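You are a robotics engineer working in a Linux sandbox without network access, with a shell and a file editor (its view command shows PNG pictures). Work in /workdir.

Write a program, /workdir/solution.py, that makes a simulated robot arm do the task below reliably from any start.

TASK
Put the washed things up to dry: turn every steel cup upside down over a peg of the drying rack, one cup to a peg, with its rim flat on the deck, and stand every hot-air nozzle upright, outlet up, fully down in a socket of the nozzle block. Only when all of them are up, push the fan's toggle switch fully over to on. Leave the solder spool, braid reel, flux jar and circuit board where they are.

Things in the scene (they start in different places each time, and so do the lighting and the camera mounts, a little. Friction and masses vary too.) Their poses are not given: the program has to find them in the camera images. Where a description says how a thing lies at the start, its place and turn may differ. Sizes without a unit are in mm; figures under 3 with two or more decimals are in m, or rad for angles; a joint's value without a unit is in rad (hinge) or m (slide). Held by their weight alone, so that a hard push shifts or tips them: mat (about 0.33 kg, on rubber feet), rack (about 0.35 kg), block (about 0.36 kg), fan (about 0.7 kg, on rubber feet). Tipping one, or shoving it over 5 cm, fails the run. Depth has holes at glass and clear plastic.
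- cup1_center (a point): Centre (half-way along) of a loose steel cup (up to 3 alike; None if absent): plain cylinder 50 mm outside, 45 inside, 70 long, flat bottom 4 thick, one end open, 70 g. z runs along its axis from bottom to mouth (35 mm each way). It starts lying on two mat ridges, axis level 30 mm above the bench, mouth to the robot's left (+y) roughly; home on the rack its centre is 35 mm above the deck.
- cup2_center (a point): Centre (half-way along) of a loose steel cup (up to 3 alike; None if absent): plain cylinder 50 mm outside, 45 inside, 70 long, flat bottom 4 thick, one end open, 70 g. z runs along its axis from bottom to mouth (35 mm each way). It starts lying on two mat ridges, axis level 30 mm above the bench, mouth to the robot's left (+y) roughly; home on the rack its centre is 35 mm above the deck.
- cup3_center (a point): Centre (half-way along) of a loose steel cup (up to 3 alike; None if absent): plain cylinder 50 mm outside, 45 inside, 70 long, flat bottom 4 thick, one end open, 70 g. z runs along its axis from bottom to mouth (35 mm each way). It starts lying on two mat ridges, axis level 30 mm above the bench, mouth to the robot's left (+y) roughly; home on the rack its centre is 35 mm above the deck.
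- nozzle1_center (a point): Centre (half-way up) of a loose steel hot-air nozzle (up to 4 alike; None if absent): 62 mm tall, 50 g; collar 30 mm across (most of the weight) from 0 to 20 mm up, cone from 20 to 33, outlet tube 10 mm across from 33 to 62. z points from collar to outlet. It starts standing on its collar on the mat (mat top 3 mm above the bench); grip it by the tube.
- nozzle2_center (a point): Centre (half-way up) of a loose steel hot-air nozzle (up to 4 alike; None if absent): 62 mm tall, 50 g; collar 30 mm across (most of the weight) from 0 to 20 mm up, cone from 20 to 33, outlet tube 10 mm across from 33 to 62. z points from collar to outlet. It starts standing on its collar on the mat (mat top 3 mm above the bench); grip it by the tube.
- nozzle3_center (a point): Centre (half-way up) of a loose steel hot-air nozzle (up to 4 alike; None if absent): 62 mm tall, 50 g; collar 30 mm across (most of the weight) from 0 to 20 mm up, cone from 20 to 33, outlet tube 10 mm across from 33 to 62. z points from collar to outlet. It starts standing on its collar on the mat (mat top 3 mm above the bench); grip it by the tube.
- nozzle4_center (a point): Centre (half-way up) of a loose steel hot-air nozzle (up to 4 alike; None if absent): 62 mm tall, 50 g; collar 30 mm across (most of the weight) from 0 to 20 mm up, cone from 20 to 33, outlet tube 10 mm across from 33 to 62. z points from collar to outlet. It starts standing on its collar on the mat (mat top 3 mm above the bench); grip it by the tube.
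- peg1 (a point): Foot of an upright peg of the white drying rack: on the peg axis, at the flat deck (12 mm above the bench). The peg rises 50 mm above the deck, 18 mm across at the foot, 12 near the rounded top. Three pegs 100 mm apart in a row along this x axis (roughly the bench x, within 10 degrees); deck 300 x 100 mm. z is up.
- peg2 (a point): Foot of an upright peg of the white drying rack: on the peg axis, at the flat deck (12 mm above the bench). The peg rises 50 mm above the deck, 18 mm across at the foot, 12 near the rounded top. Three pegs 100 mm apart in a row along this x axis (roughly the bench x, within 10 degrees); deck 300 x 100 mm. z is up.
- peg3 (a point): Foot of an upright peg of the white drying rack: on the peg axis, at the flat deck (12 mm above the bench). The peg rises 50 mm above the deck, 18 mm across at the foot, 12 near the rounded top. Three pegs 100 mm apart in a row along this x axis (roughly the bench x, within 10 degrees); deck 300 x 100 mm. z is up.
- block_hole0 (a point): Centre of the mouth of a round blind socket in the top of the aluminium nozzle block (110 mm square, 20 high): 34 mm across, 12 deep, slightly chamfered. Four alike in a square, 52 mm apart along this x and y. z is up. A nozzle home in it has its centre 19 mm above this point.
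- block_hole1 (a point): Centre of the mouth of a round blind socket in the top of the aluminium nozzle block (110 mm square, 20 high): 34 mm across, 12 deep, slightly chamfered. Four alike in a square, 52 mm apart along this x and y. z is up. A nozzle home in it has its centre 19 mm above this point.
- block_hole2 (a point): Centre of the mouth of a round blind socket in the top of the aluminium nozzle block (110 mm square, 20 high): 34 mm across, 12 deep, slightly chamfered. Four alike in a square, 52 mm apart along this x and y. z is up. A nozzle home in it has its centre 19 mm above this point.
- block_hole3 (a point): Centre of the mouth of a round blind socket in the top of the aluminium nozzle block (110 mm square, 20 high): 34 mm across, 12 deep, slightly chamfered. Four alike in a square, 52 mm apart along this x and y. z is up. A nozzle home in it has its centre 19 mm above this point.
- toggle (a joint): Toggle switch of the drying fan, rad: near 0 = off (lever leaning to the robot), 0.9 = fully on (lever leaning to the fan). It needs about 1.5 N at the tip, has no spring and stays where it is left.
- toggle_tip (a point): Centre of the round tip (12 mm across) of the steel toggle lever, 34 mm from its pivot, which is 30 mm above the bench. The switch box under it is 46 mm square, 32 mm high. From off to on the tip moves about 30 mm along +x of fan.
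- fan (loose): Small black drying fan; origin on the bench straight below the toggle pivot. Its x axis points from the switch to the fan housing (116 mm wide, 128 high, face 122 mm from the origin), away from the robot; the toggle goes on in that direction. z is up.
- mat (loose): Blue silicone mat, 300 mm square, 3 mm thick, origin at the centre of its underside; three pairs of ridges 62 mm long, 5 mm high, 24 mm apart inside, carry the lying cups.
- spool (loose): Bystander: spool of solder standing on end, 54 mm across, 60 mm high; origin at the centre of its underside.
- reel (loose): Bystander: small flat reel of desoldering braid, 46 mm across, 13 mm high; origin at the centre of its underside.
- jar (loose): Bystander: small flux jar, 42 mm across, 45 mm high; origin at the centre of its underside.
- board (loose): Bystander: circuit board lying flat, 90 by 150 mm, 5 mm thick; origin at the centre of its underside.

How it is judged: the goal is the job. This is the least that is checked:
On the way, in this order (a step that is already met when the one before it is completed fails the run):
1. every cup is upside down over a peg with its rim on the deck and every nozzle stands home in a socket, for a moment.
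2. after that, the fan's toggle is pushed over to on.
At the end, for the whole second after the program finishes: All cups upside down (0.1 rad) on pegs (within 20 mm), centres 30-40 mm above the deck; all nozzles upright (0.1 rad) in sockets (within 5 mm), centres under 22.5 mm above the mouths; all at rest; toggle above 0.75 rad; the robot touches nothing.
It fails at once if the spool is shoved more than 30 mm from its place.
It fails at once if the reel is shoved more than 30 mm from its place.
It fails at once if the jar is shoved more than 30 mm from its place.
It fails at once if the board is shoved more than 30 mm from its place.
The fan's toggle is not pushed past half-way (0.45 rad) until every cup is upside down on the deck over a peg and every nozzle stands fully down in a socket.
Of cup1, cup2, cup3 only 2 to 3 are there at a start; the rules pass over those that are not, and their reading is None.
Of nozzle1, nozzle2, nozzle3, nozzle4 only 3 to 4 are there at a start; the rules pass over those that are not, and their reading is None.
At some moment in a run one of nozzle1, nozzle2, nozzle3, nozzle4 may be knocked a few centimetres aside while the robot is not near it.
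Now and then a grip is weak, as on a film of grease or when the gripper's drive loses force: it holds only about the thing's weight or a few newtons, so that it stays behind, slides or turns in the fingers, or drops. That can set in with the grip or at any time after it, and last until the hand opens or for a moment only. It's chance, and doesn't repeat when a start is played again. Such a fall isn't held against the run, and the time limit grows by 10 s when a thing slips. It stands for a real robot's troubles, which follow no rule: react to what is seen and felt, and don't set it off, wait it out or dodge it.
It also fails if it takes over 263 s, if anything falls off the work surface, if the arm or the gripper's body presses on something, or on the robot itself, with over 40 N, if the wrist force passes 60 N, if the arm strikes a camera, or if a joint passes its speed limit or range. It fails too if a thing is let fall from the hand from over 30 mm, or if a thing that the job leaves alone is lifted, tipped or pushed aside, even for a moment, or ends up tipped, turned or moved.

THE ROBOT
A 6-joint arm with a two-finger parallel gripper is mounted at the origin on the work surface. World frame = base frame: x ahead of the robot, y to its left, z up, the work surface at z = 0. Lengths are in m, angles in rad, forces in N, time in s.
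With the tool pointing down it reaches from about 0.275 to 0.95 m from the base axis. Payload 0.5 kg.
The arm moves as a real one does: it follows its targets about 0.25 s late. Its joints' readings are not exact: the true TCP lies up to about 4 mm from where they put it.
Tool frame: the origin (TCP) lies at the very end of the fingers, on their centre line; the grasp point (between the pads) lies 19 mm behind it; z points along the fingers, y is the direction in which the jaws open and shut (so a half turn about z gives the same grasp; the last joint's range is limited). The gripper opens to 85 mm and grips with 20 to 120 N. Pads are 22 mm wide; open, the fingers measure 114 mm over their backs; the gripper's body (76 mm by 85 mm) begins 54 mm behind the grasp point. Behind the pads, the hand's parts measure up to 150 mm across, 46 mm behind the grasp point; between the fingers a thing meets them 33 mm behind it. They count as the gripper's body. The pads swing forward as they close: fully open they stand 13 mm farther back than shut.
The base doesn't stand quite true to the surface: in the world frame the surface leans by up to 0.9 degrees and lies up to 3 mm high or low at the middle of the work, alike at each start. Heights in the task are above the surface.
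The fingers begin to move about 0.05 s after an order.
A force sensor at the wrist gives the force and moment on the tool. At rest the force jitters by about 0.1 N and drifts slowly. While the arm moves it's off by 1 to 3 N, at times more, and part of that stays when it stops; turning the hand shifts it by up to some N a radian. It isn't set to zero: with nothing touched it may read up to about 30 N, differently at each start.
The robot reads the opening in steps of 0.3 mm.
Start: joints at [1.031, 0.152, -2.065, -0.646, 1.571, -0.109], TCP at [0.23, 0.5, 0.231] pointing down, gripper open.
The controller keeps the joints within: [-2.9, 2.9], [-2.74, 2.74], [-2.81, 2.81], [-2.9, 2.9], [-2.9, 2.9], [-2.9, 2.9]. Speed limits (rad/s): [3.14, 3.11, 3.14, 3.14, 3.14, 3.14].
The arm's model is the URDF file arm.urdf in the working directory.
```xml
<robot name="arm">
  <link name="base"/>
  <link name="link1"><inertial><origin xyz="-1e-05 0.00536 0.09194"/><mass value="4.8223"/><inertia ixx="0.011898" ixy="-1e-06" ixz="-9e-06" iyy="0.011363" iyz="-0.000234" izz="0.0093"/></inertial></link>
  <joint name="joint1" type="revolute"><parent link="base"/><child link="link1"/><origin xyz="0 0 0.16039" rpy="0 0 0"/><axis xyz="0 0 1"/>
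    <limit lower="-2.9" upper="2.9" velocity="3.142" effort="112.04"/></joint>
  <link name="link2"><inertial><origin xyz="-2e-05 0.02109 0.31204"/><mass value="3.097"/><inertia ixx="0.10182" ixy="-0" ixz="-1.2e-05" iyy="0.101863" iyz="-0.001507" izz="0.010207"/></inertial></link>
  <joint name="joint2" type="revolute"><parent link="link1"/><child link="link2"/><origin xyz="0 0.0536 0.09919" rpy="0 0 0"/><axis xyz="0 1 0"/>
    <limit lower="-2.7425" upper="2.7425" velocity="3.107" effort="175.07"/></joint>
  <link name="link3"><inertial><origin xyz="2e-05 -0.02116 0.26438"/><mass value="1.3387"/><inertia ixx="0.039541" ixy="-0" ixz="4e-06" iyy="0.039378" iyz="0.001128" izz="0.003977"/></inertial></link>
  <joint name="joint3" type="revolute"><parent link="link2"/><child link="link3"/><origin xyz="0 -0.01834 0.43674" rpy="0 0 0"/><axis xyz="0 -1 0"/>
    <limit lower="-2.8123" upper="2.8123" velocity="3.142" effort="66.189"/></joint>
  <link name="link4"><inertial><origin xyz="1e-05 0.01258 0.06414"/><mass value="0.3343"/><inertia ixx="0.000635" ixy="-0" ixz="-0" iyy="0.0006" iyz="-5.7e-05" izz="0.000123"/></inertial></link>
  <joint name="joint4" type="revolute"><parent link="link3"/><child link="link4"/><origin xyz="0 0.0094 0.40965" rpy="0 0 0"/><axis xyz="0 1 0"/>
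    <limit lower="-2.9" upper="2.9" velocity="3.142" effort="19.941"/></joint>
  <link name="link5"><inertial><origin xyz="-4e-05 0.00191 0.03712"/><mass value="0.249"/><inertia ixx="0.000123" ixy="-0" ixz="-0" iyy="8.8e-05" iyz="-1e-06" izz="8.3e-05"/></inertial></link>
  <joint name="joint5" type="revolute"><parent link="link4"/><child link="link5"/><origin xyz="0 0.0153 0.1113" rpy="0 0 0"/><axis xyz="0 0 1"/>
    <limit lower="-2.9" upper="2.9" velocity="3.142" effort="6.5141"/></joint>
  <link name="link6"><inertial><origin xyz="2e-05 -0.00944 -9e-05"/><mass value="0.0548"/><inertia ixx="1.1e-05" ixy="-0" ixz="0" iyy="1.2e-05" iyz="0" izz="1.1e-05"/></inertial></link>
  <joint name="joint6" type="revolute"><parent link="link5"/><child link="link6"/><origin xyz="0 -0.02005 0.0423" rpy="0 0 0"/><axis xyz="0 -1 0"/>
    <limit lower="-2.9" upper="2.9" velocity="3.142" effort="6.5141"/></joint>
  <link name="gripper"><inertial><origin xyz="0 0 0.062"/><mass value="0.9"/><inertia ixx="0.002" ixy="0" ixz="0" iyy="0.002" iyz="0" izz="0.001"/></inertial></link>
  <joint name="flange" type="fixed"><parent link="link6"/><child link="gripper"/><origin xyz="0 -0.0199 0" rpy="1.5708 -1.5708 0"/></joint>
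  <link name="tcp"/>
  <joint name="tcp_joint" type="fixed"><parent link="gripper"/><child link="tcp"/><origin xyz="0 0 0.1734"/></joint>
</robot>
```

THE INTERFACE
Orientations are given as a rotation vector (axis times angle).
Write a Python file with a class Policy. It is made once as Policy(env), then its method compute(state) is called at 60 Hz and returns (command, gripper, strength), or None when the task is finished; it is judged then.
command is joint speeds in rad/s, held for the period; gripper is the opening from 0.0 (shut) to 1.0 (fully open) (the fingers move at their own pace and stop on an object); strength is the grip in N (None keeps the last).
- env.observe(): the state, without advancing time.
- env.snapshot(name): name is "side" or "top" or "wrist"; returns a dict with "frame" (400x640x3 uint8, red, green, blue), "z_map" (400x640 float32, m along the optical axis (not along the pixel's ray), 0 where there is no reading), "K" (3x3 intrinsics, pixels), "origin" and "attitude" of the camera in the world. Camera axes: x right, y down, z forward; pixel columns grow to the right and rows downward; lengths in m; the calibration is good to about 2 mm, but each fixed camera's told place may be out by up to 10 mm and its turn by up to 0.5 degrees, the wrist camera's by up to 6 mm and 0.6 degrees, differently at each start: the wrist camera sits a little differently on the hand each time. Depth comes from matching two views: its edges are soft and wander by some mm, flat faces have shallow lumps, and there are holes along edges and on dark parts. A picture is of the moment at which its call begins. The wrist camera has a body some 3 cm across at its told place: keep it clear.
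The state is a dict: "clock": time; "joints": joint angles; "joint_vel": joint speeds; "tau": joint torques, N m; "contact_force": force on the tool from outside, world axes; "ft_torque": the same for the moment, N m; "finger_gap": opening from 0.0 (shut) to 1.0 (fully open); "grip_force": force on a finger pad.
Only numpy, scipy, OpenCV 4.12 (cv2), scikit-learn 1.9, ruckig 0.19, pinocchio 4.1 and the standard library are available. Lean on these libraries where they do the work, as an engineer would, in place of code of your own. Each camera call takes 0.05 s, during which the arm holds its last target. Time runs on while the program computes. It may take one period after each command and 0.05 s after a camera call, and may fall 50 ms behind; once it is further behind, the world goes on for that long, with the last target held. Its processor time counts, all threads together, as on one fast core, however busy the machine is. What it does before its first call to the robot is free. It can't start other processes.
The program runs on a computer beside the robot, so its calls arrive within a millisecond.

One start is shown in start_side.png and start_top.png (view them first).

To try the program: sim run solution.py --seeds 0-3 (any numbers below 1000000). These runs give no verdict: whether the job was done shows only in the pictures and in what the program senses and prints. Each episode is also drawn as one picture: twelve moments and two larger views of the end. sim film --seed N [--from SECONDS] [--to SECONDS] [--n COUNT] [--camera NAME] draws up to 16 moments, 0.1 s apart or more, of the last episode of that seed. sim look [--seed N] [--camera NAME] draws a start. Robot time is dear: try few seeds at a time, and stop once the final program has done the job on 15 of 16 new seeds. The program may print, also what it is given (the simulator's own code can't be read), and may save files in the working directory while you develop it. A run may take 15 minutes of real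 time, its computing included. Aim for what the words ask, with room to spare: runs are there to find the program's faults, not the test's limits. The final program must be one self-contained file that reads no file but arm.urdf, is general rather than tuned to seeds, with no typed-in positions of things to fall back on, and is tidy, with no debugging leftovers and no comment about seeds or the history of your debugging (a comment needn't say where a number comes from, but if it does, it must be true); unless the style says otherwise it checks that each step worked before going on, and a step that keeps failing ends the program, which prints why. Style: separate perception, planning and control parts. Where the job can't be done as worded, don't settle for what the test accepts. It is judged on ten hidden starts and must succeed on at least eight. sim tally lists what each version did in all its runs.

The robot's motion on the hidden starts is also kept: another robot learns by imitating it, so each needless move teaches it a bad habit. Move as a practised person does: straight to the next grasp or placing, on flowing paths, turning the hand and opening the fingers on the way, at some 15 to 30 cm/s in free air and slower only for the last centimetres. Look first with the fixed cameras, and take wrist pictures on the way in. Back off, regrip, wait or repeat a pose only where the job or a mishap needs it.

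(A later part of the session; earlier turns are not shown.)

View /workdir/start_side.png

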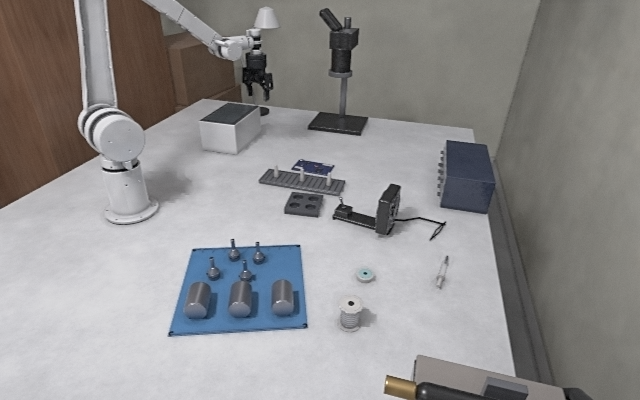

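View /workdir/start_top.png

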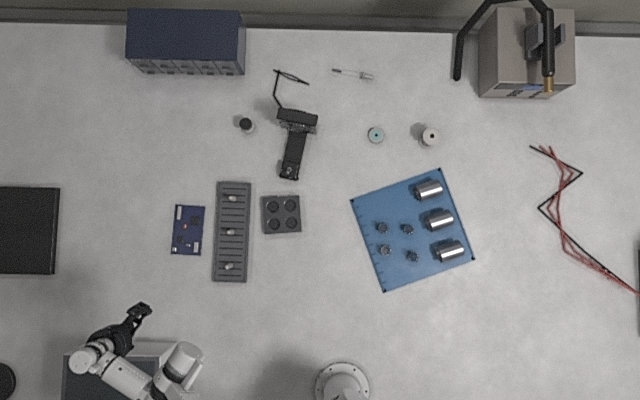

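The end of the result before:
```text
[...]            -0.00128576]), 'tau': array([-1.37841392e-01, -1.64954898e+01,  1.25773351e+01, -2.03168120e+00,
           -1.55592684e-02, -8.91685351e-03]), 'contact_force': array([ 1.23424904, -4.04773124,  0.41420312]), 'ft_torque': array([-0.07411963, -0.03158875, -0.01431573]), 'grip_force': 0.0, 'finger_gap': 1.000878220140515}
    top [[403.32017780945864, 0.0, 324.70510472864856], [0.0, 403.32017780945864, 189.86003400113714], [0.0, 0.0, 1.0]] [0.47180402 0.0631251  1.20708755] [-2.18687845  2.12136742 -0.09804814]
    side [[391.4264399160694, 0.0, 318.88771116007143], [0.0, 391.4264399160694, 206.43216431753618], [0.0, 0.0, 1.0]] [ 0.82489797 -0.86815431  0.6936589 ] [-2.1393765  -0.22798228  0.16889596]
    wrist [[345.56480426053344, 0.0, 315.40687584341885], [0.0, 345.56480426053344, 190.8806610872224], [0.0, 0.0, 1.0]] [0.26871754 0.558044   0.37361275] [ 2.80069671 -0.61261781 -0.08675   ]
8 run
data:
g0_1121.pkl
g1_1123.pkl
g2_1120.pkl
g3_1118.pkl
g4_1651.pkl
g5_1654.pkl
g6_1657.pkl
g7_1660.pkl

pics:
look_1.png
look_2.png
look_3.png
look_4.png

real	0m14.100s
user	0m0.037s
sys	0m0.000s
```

```bash
cd /workdir; cat > dev/v.py <<'E'
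import numpy as np, pickle, glob, cv2
from scipy.spatial.transform import Rotation as Ro
def cloud(s):
    K=s['K'];z=s['z_map'];v,u=np.mgrid[:400,:640]
    P=np.stack([(u-K[0,2])/K[0,0]*z,(v-K[1,2])/K[1,1]*z,z],-1)
    return P@Ro.from_rotvec(s['attitude']).as_matrix().T+s['origin']
def hm(s,lo=-.01,hi=.08):
    P=cloud(s);h=np.clip((P[...,2]-lo)/(hi-lo),0,1)
    im=cv2.applyColorMap((h*255).astype(np.uint8),cv2.COLORMAP_TURBO);im[s['z_map']==0]=0
    return im
if __name__=='__main__':
    fs=sorted(glob.glob('data/g*.pkl'))
    D=[pickle.load(open(f,'rb')) for f in fs]
    ims=[d['top']['frame'][60:330,130:530,::-1] for d in D]
    cv2.imwrite('pics/a.png',np.vstack([np.hstack(ims[i:i+4]) for i in (0,4)]))
    d=D[0]
    c=lambda im:cv2.resize(im[90:310,160:500],None,fx=4,fy=4,interpolation=cv2.INTER_NEAREST)
    cv2.imwrite('pics/b.png',np.vstack([c(d['top']['frame'][...,::-1]),c(hm(d['top']))]))
    c=lambda im:cv2.resize(im[140:350,150:470],None,fx=4,fy=4,interpolation=cv2.INTER_NEAREST)
    cv2.imwrite('pics/c.png',np.vstack([c(d['side']['frame'][...,::-1]),c(hm(d['side']))]))
    cv2.imwrite('pics/d.png',np.hstack([d['wrist']['frame'][...,::-1],hm(d['wrist'],0,.3)]))
E
python dev/v.py
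```

View /workdir/pics/a.png

View /workdir/pics/b.png

View /workdir/pics/c.png

View /workdir/pics/d.png

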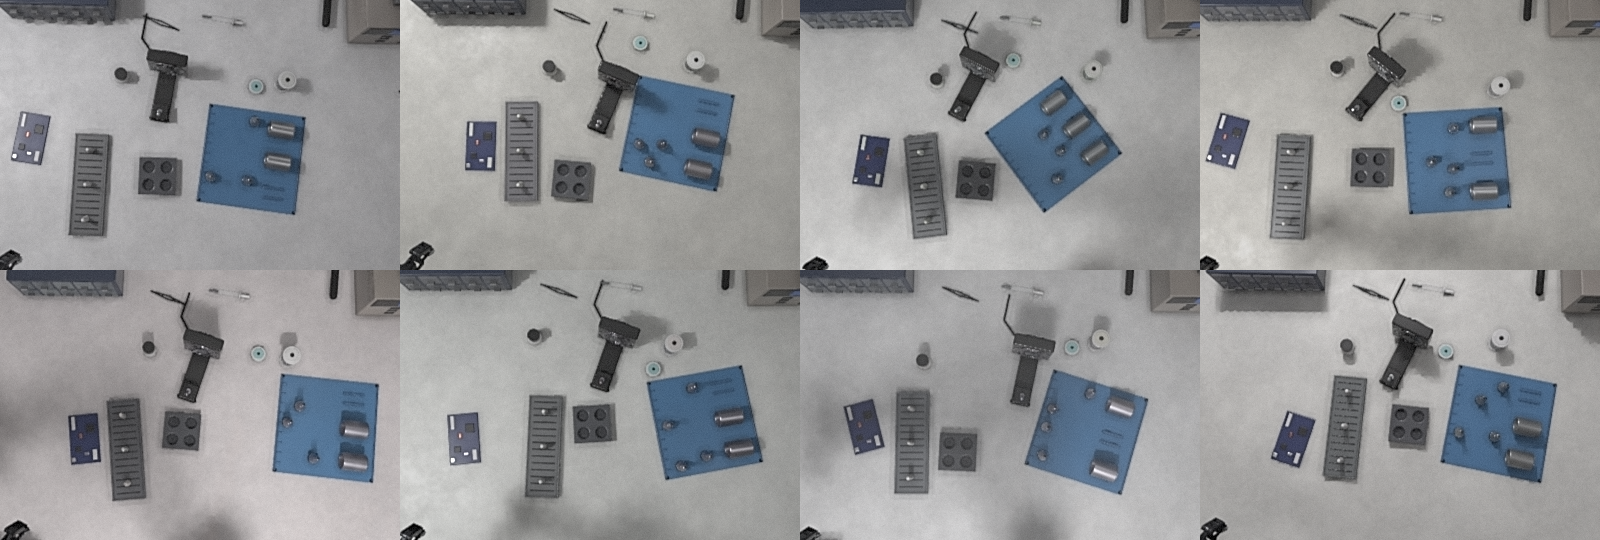

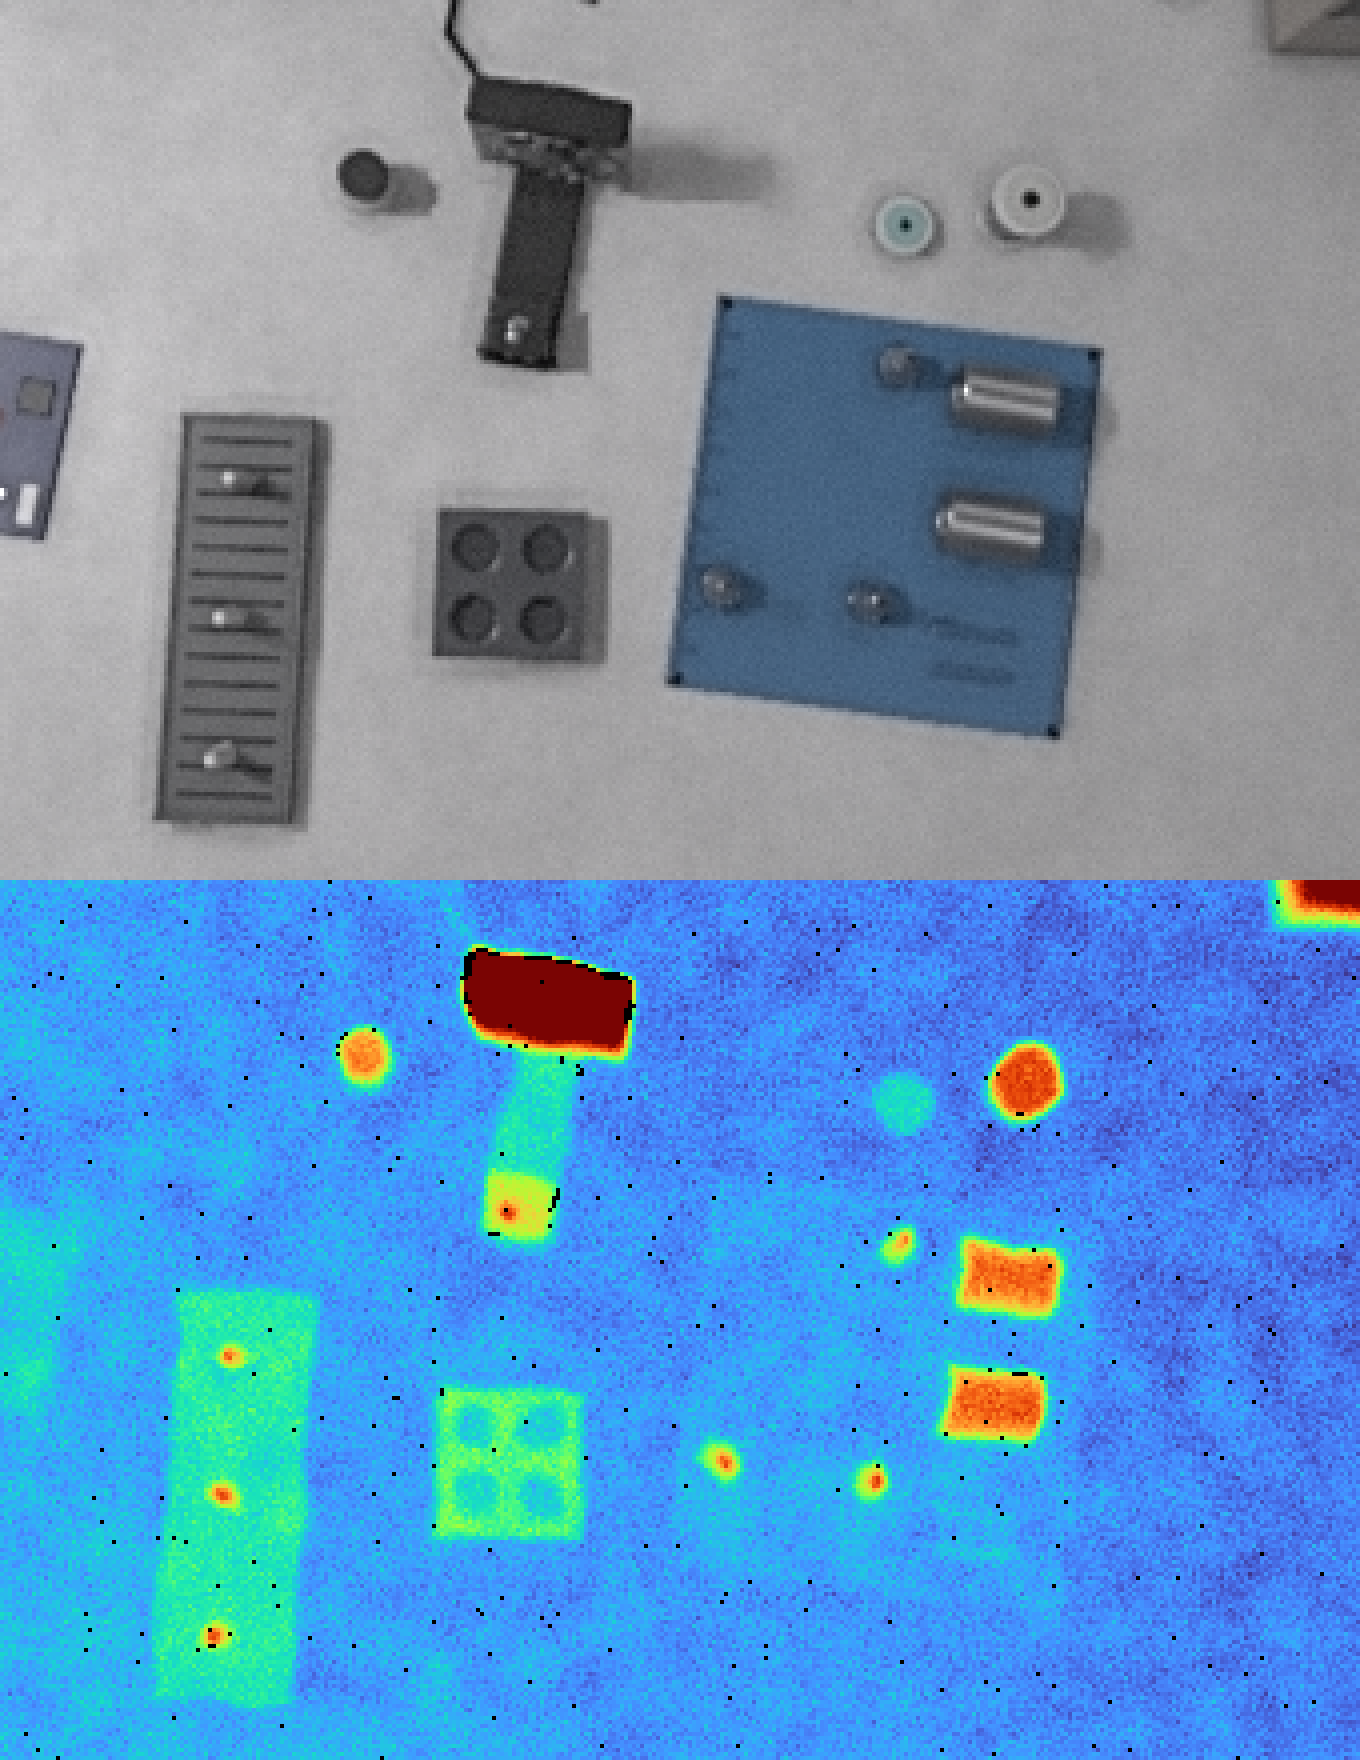

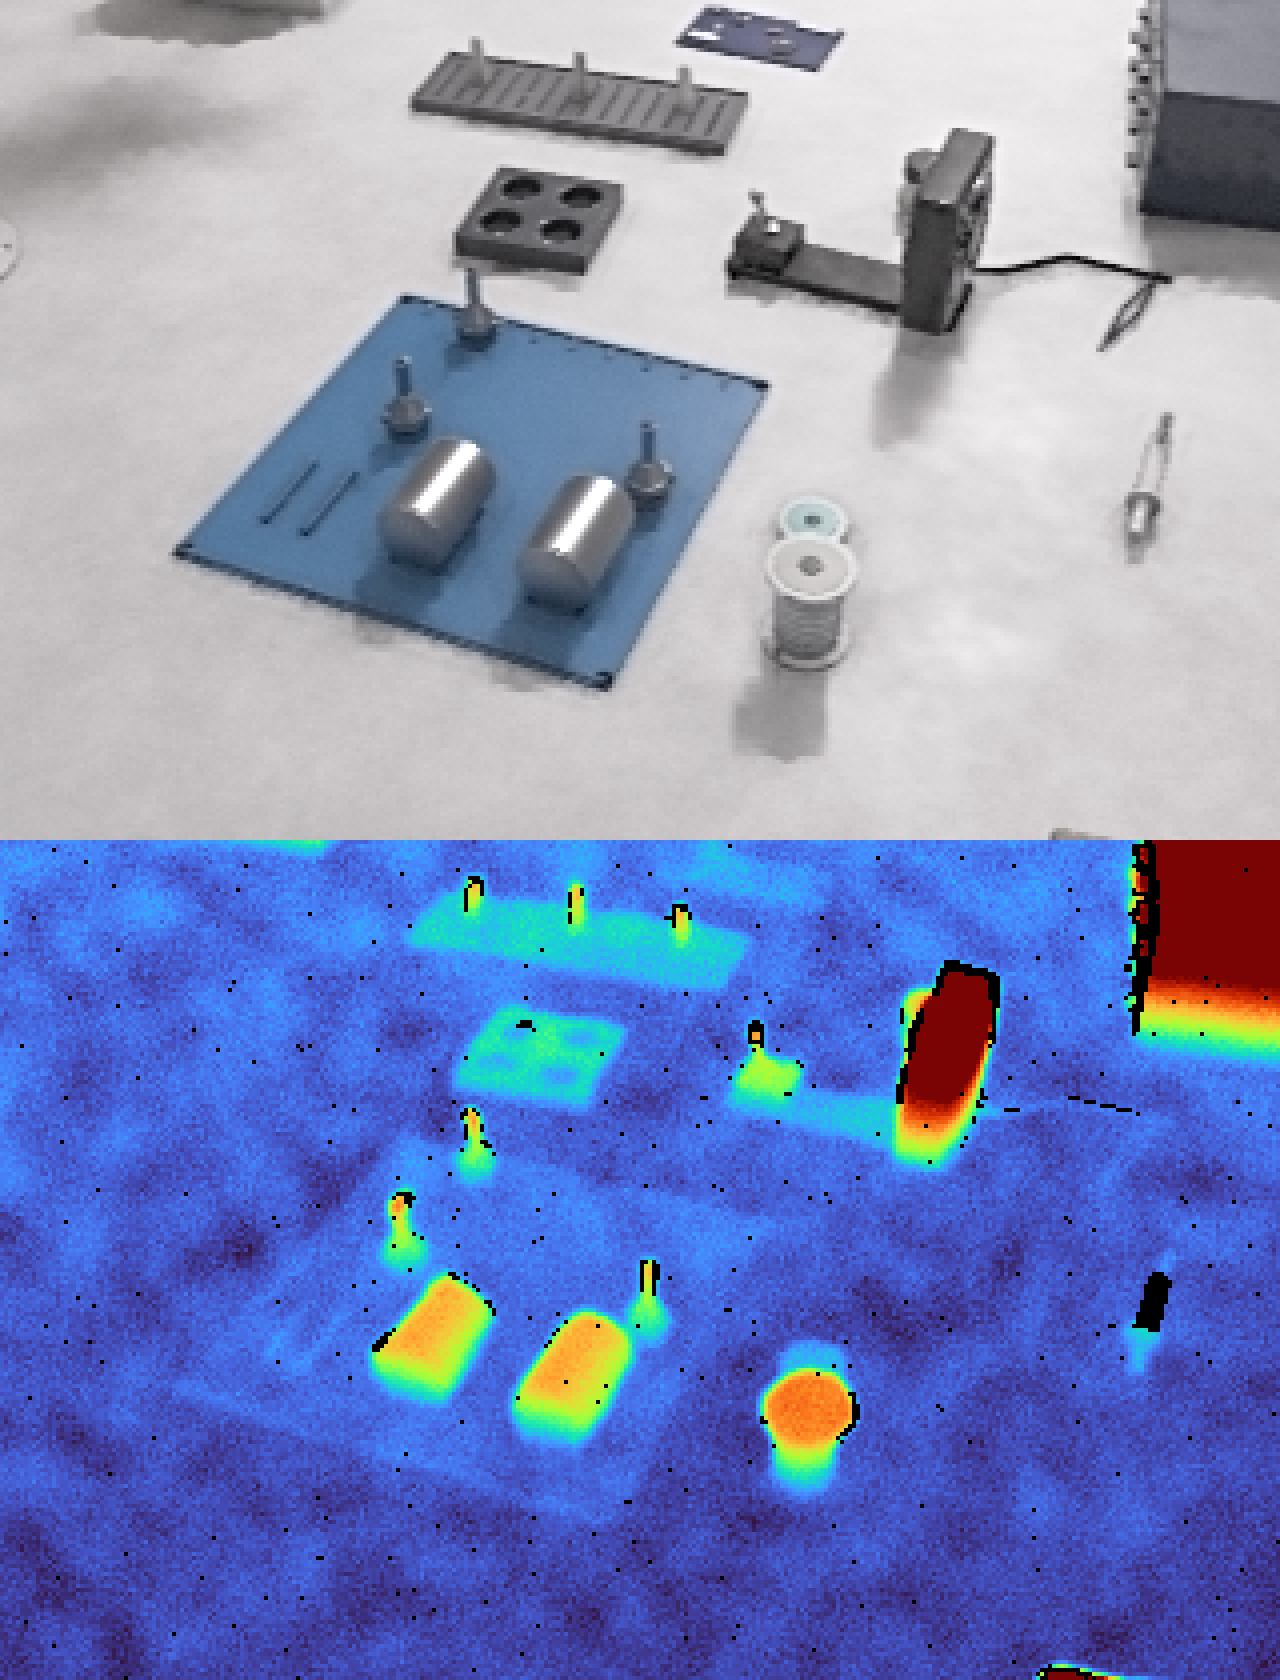

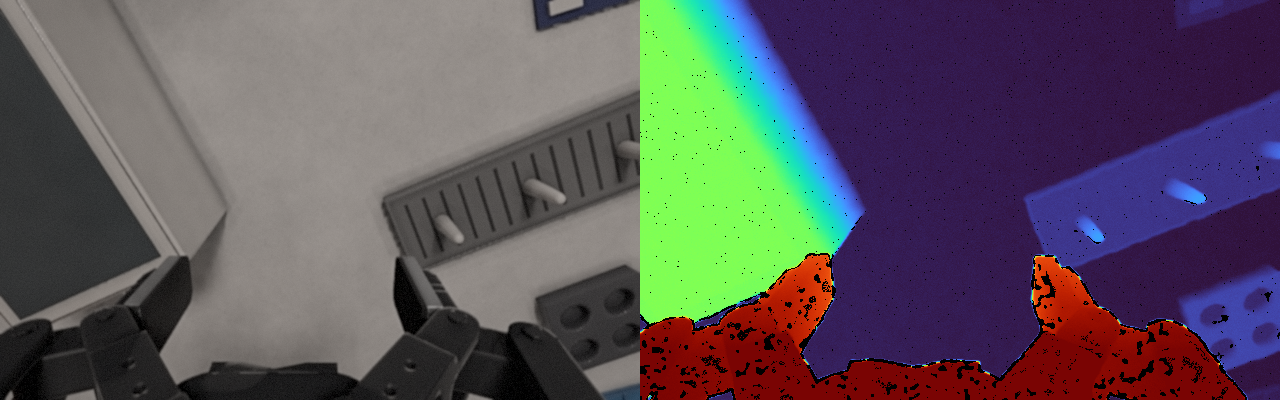

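```bash
cd /workdir; cat > dev/a1.py <<'E'
import sys; sys.path.insert(0,'dev')
from v import *
import pinocchio as pin
np.set_printoptions(precision=4,suppress=True,linewidth=150)
m=pin.buildModelFromUrdf('arm.urdf');dd=m.createData();fid=m.getFrameId('tcp')
fs=sorted(glob.glob('data/g*.pkl'));D=[pickle.load(open(f,'rb')) for f in fs]
pin.framesForwardKinematics(m,dd,D[0]['st']['joints']);T=dd.oMf[fid].copy();print(T)
w=D[0]['wrist'];Rc=T.rotation.T@Ro.from_rotvec(w['attitude']).as_matrix();pc=T.rotation.T@(w['origin']-T.translation)
print(Rc,pc)
def plane(P):
    A=np.c_[P[:,0]-.5,P[:,1],np.ones(len(P))];k=np.abs(P[:,2])<.025
    for th in (.008,.005,.003,.003,.003):
        c=np.linalg.lstsq(A[k],P[k,2],rcond=None)[0];r=P[:,2]-A@c;k=np.abs(r)<th
    return c,r[k].std()
ims=[]
for d in D:
    print(d['top']['origin'],end=' ')
    for n in ('top','side','wrist'):
        P=cloud(d[n])[d[n]['z_map']>0];P=P[(P[:,0]>.1)&(P[:,0]<.9)&(abs(P[:,1])<.7)]
        c,s=plane(P);print(n,c*1000,round(s*1000,2),end=' ')
    print()
    ims.append(d['wrist']['frame'][230:400,100:540,::-1])
im=np.vstack([np.hstack(ims[i:i+2]) for i in (0,2,4,6)])
cv2.imwrite('pics/a.png',cv2.resize(np.clip(im*2.,0,255).astype(np.uint8),None,fx=2,fy=2))
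# finger cloud in tool frame
ims=[]
for d in D[:4]:
    P=cloud(d['wrist'])[d['wrist']['z_map']>0];P=(P-T.translation)@T.rotation;P=P[P[:,2]<.02]
    im=np.zeros((500,1300,3),np.uint8)
    for g in range(-100,101,10):
        cv2.line(im,(400+g*4,0),(400+g*4,500),(50,50,50));cv2.line(im,(0,400+g*4),(1300,400+g*4),(50,50,50))
    cv2.line(im,(400,0),(400,500),(0,0,150));cv2.line(im,(1080,0),(1080,500),(0,0,150));cv2.line(im,(0,400),(1300,400),(0,0,150))
    for p in P[::2]:
        cv2.circle(im,(int(400+p[1]*4000),int(400+p[2]*4000)),0,(255,255,255));cv2.circle(im,(int(1080+p[0]*4000),int(400+p[2]*4000)),0,(255,255,0) if p[1]>0 else (0,255,255))
    ims.append(im[:420])
cv2.imwrite('pics/b.png',np.vstack(ims))
E
python dev/a1.py
```

View /workdir/pics/a.png

View /workdir/pics/b.png

```text
  R =
    0.417589     0.908636 -0.000966087
    0.908634     -0.41759  -0.00159635
 -0.00185393 -0.000211203    -0.999998
  p = 0.229382 0.499316 0.230633

[[ 0.0001 -0.9616 -0.2745]
 [ 1.      0.0001 -0.0001]
 [ 0.0001 -0.2745  0.9616]] [ 0.0695  0.0112 -0.1431]
[0.4912 0.0896 1.2318] top [-5.271   6.9611  7.17  ] 1.61 side [-2.4264  8.9299 -0.507 ] 1.48 wrist [-8.5695  0.5402  1.1896] 0.82 
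[0.5037 0.073  1.2316] top [-10.1433  -0.4021   7.2228] 1.61 side [-6.1289 -3.0572 -4.7249] 1.46 wrist [-17.9991   1.6096   2.4724] 0.81 
[0.4762 0.0746 1.2221] top [-11.0052  12.744   -3.7836] 1.61 side [-12.7622   4.4722  -5.9194] 1.48 wrist [-15.341    0.8615   0.416 ] 0.83 
[0.4984 0.0626 1.2039] top [-10.5022   7.0675   0.8024] 1.61 side [-16.5588   9.7253   2.9688] 1.46 wrist [-21.4011   4.0683  -1.43  ] 0.81 
[0.478  0.0609 1.2236] top [-12.1609   5.0461  -4.6798] 1.61 side [-12.3312   8.7464  -0.6479] 1.53 wrist [-15.7048   0.2044  -2.928 ] 0.83 
[0.4881 0.0852 1.2125] top [ -9.3602   5.3475 -10.2939] 1.61 side [-6.8192  9.362   4.3004] 1.51 wrist [-11.9824   2.4091  -1.9205] 0.82 
[0.5135 0.0601 1.2174] top [-7.6696 -1.4806 -1.1538] 1.61 side [-2.3948  4.2858 -0.9073] 1.49 wrist [-16.4502   0.7019   5.4997] 0.82 
[0.4718 0.0631 1.2071] top [-3.1106  4.2198 -3.708 ] 1.61 side [-8.6459  6.1395  1.4646] 1.48 wrist [-13.7443  -4.0755   4.4542] 0.81
```

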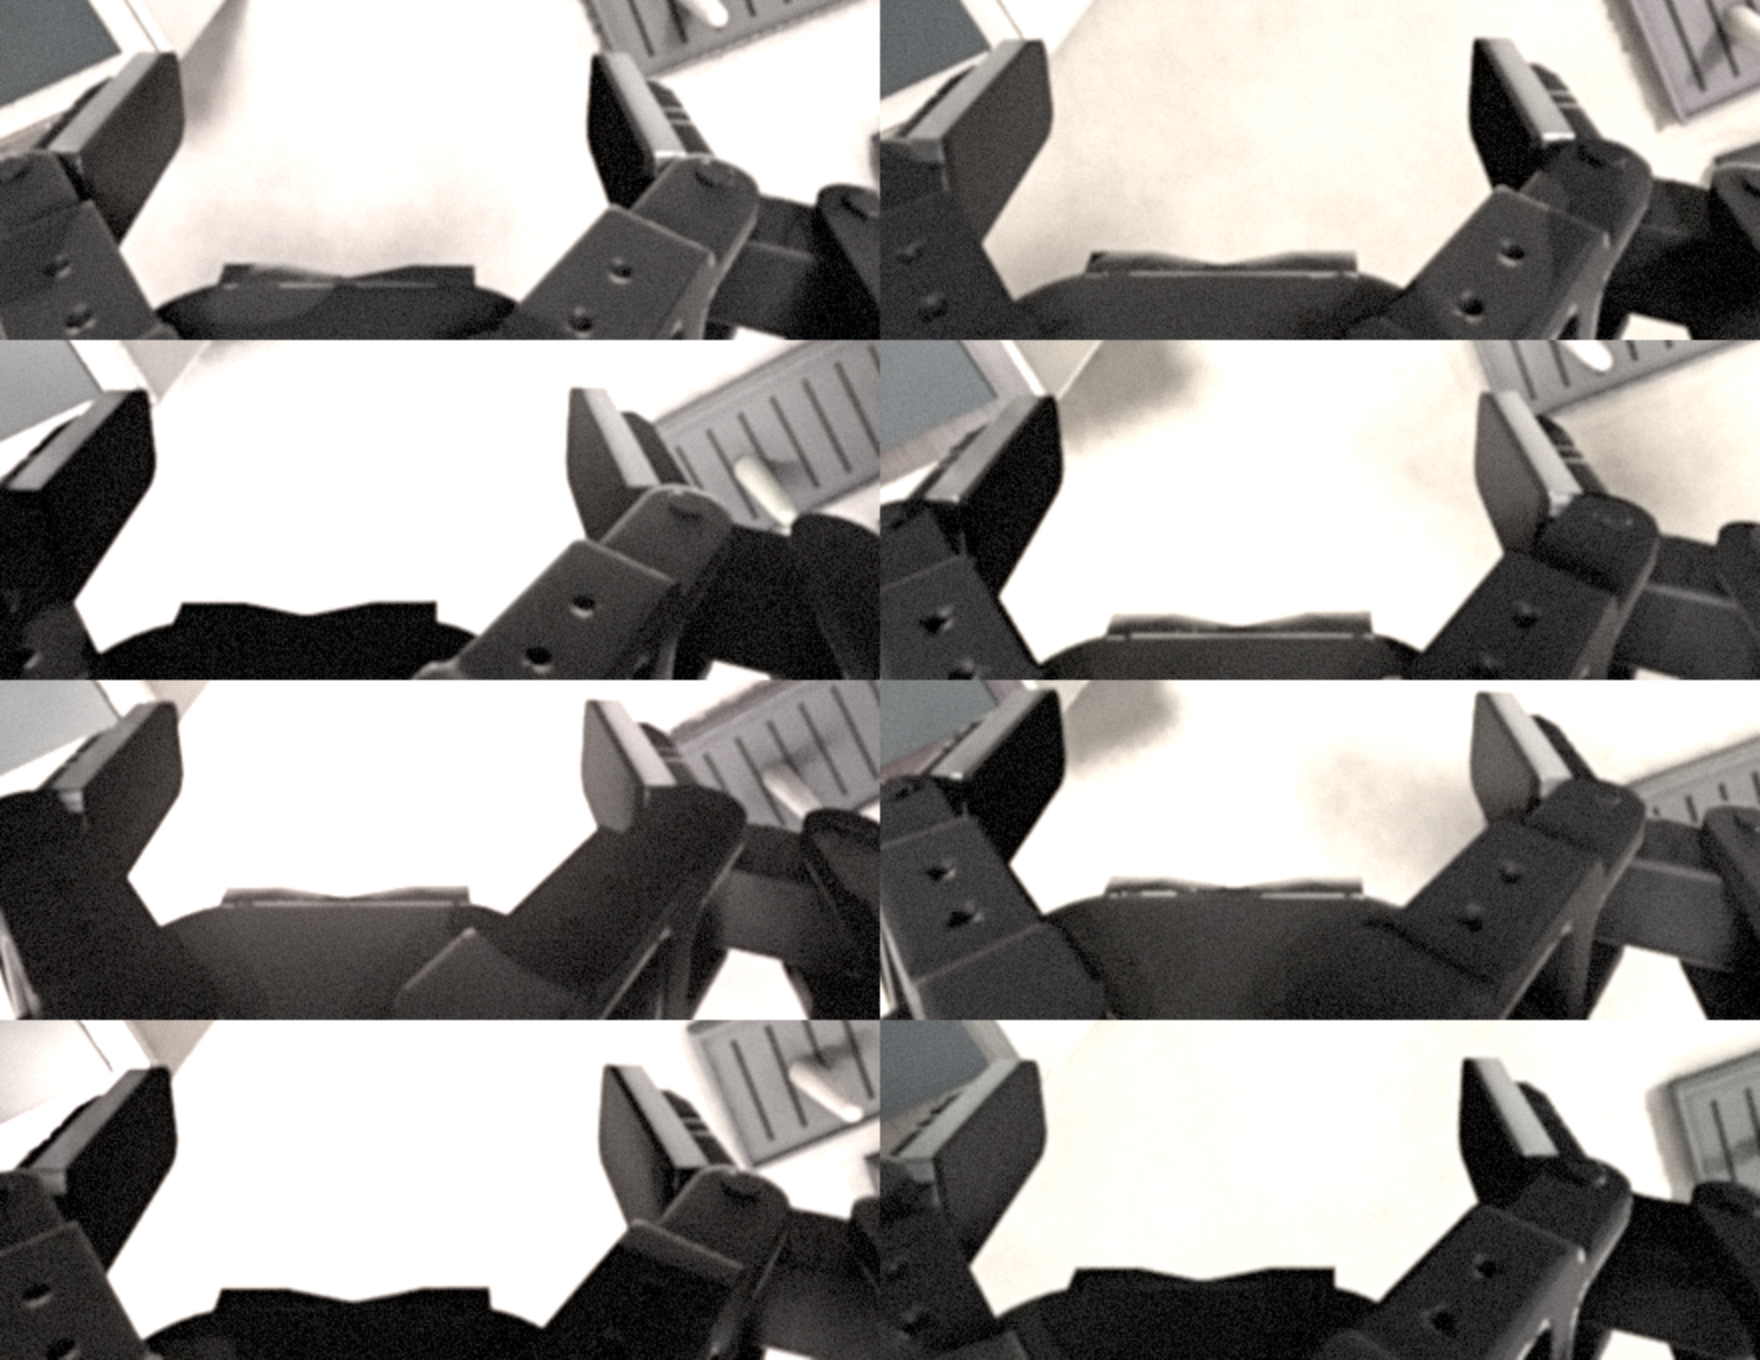

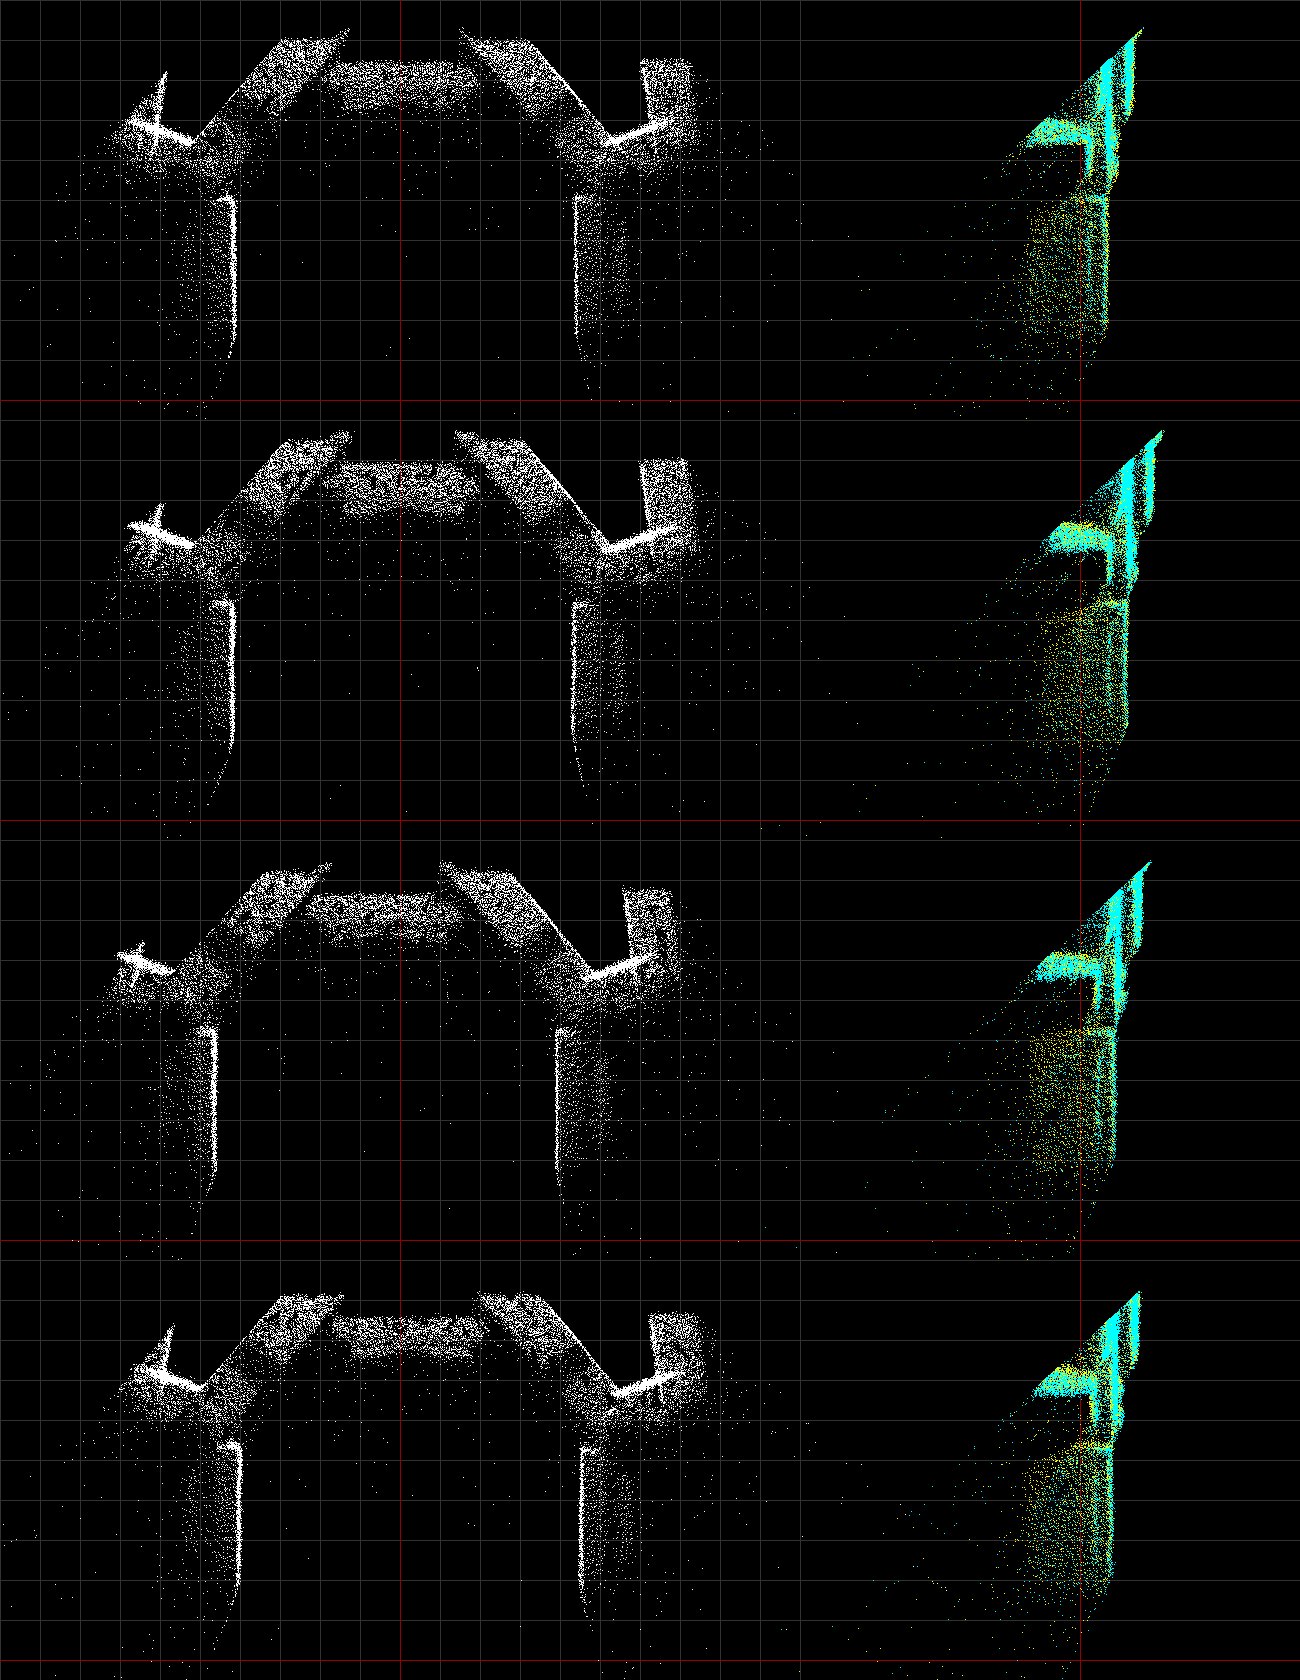

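```bash
cd /workdir; cat > dev/a2.py <<'E'
import sys; sys.path.insert(0,'dev')
from v import *
d=pickle.load(open(glob.glob('data/g3*')[0],'rb'));P=cloud(d['top'])
for n,(u,v) in dict(block=(510,583),noz=(875,600),noz2=(722,582),cup=(990,523),peg=(222,615),tog=(508,332),fan=(550,110)).items():
    print(n,P[90+v//4,160+u//4])
E
python dev/a2.py
```

```text
block [0.47977161 0.17797898 0.00914224]
noz [ 0.46230558 -0.09018919  0.00434288]
noz2 [ 0.47799397  0.02151224 -0.00240373]
cup [ 0.52032823 -0.17788403  0.0021872 ]
peg [0.45875885 0.38797155 0.01605312]
tog [0.66071166 0.17548362 0.03248409]
fan [0.49843811 0.06259969 1.20390228]
```

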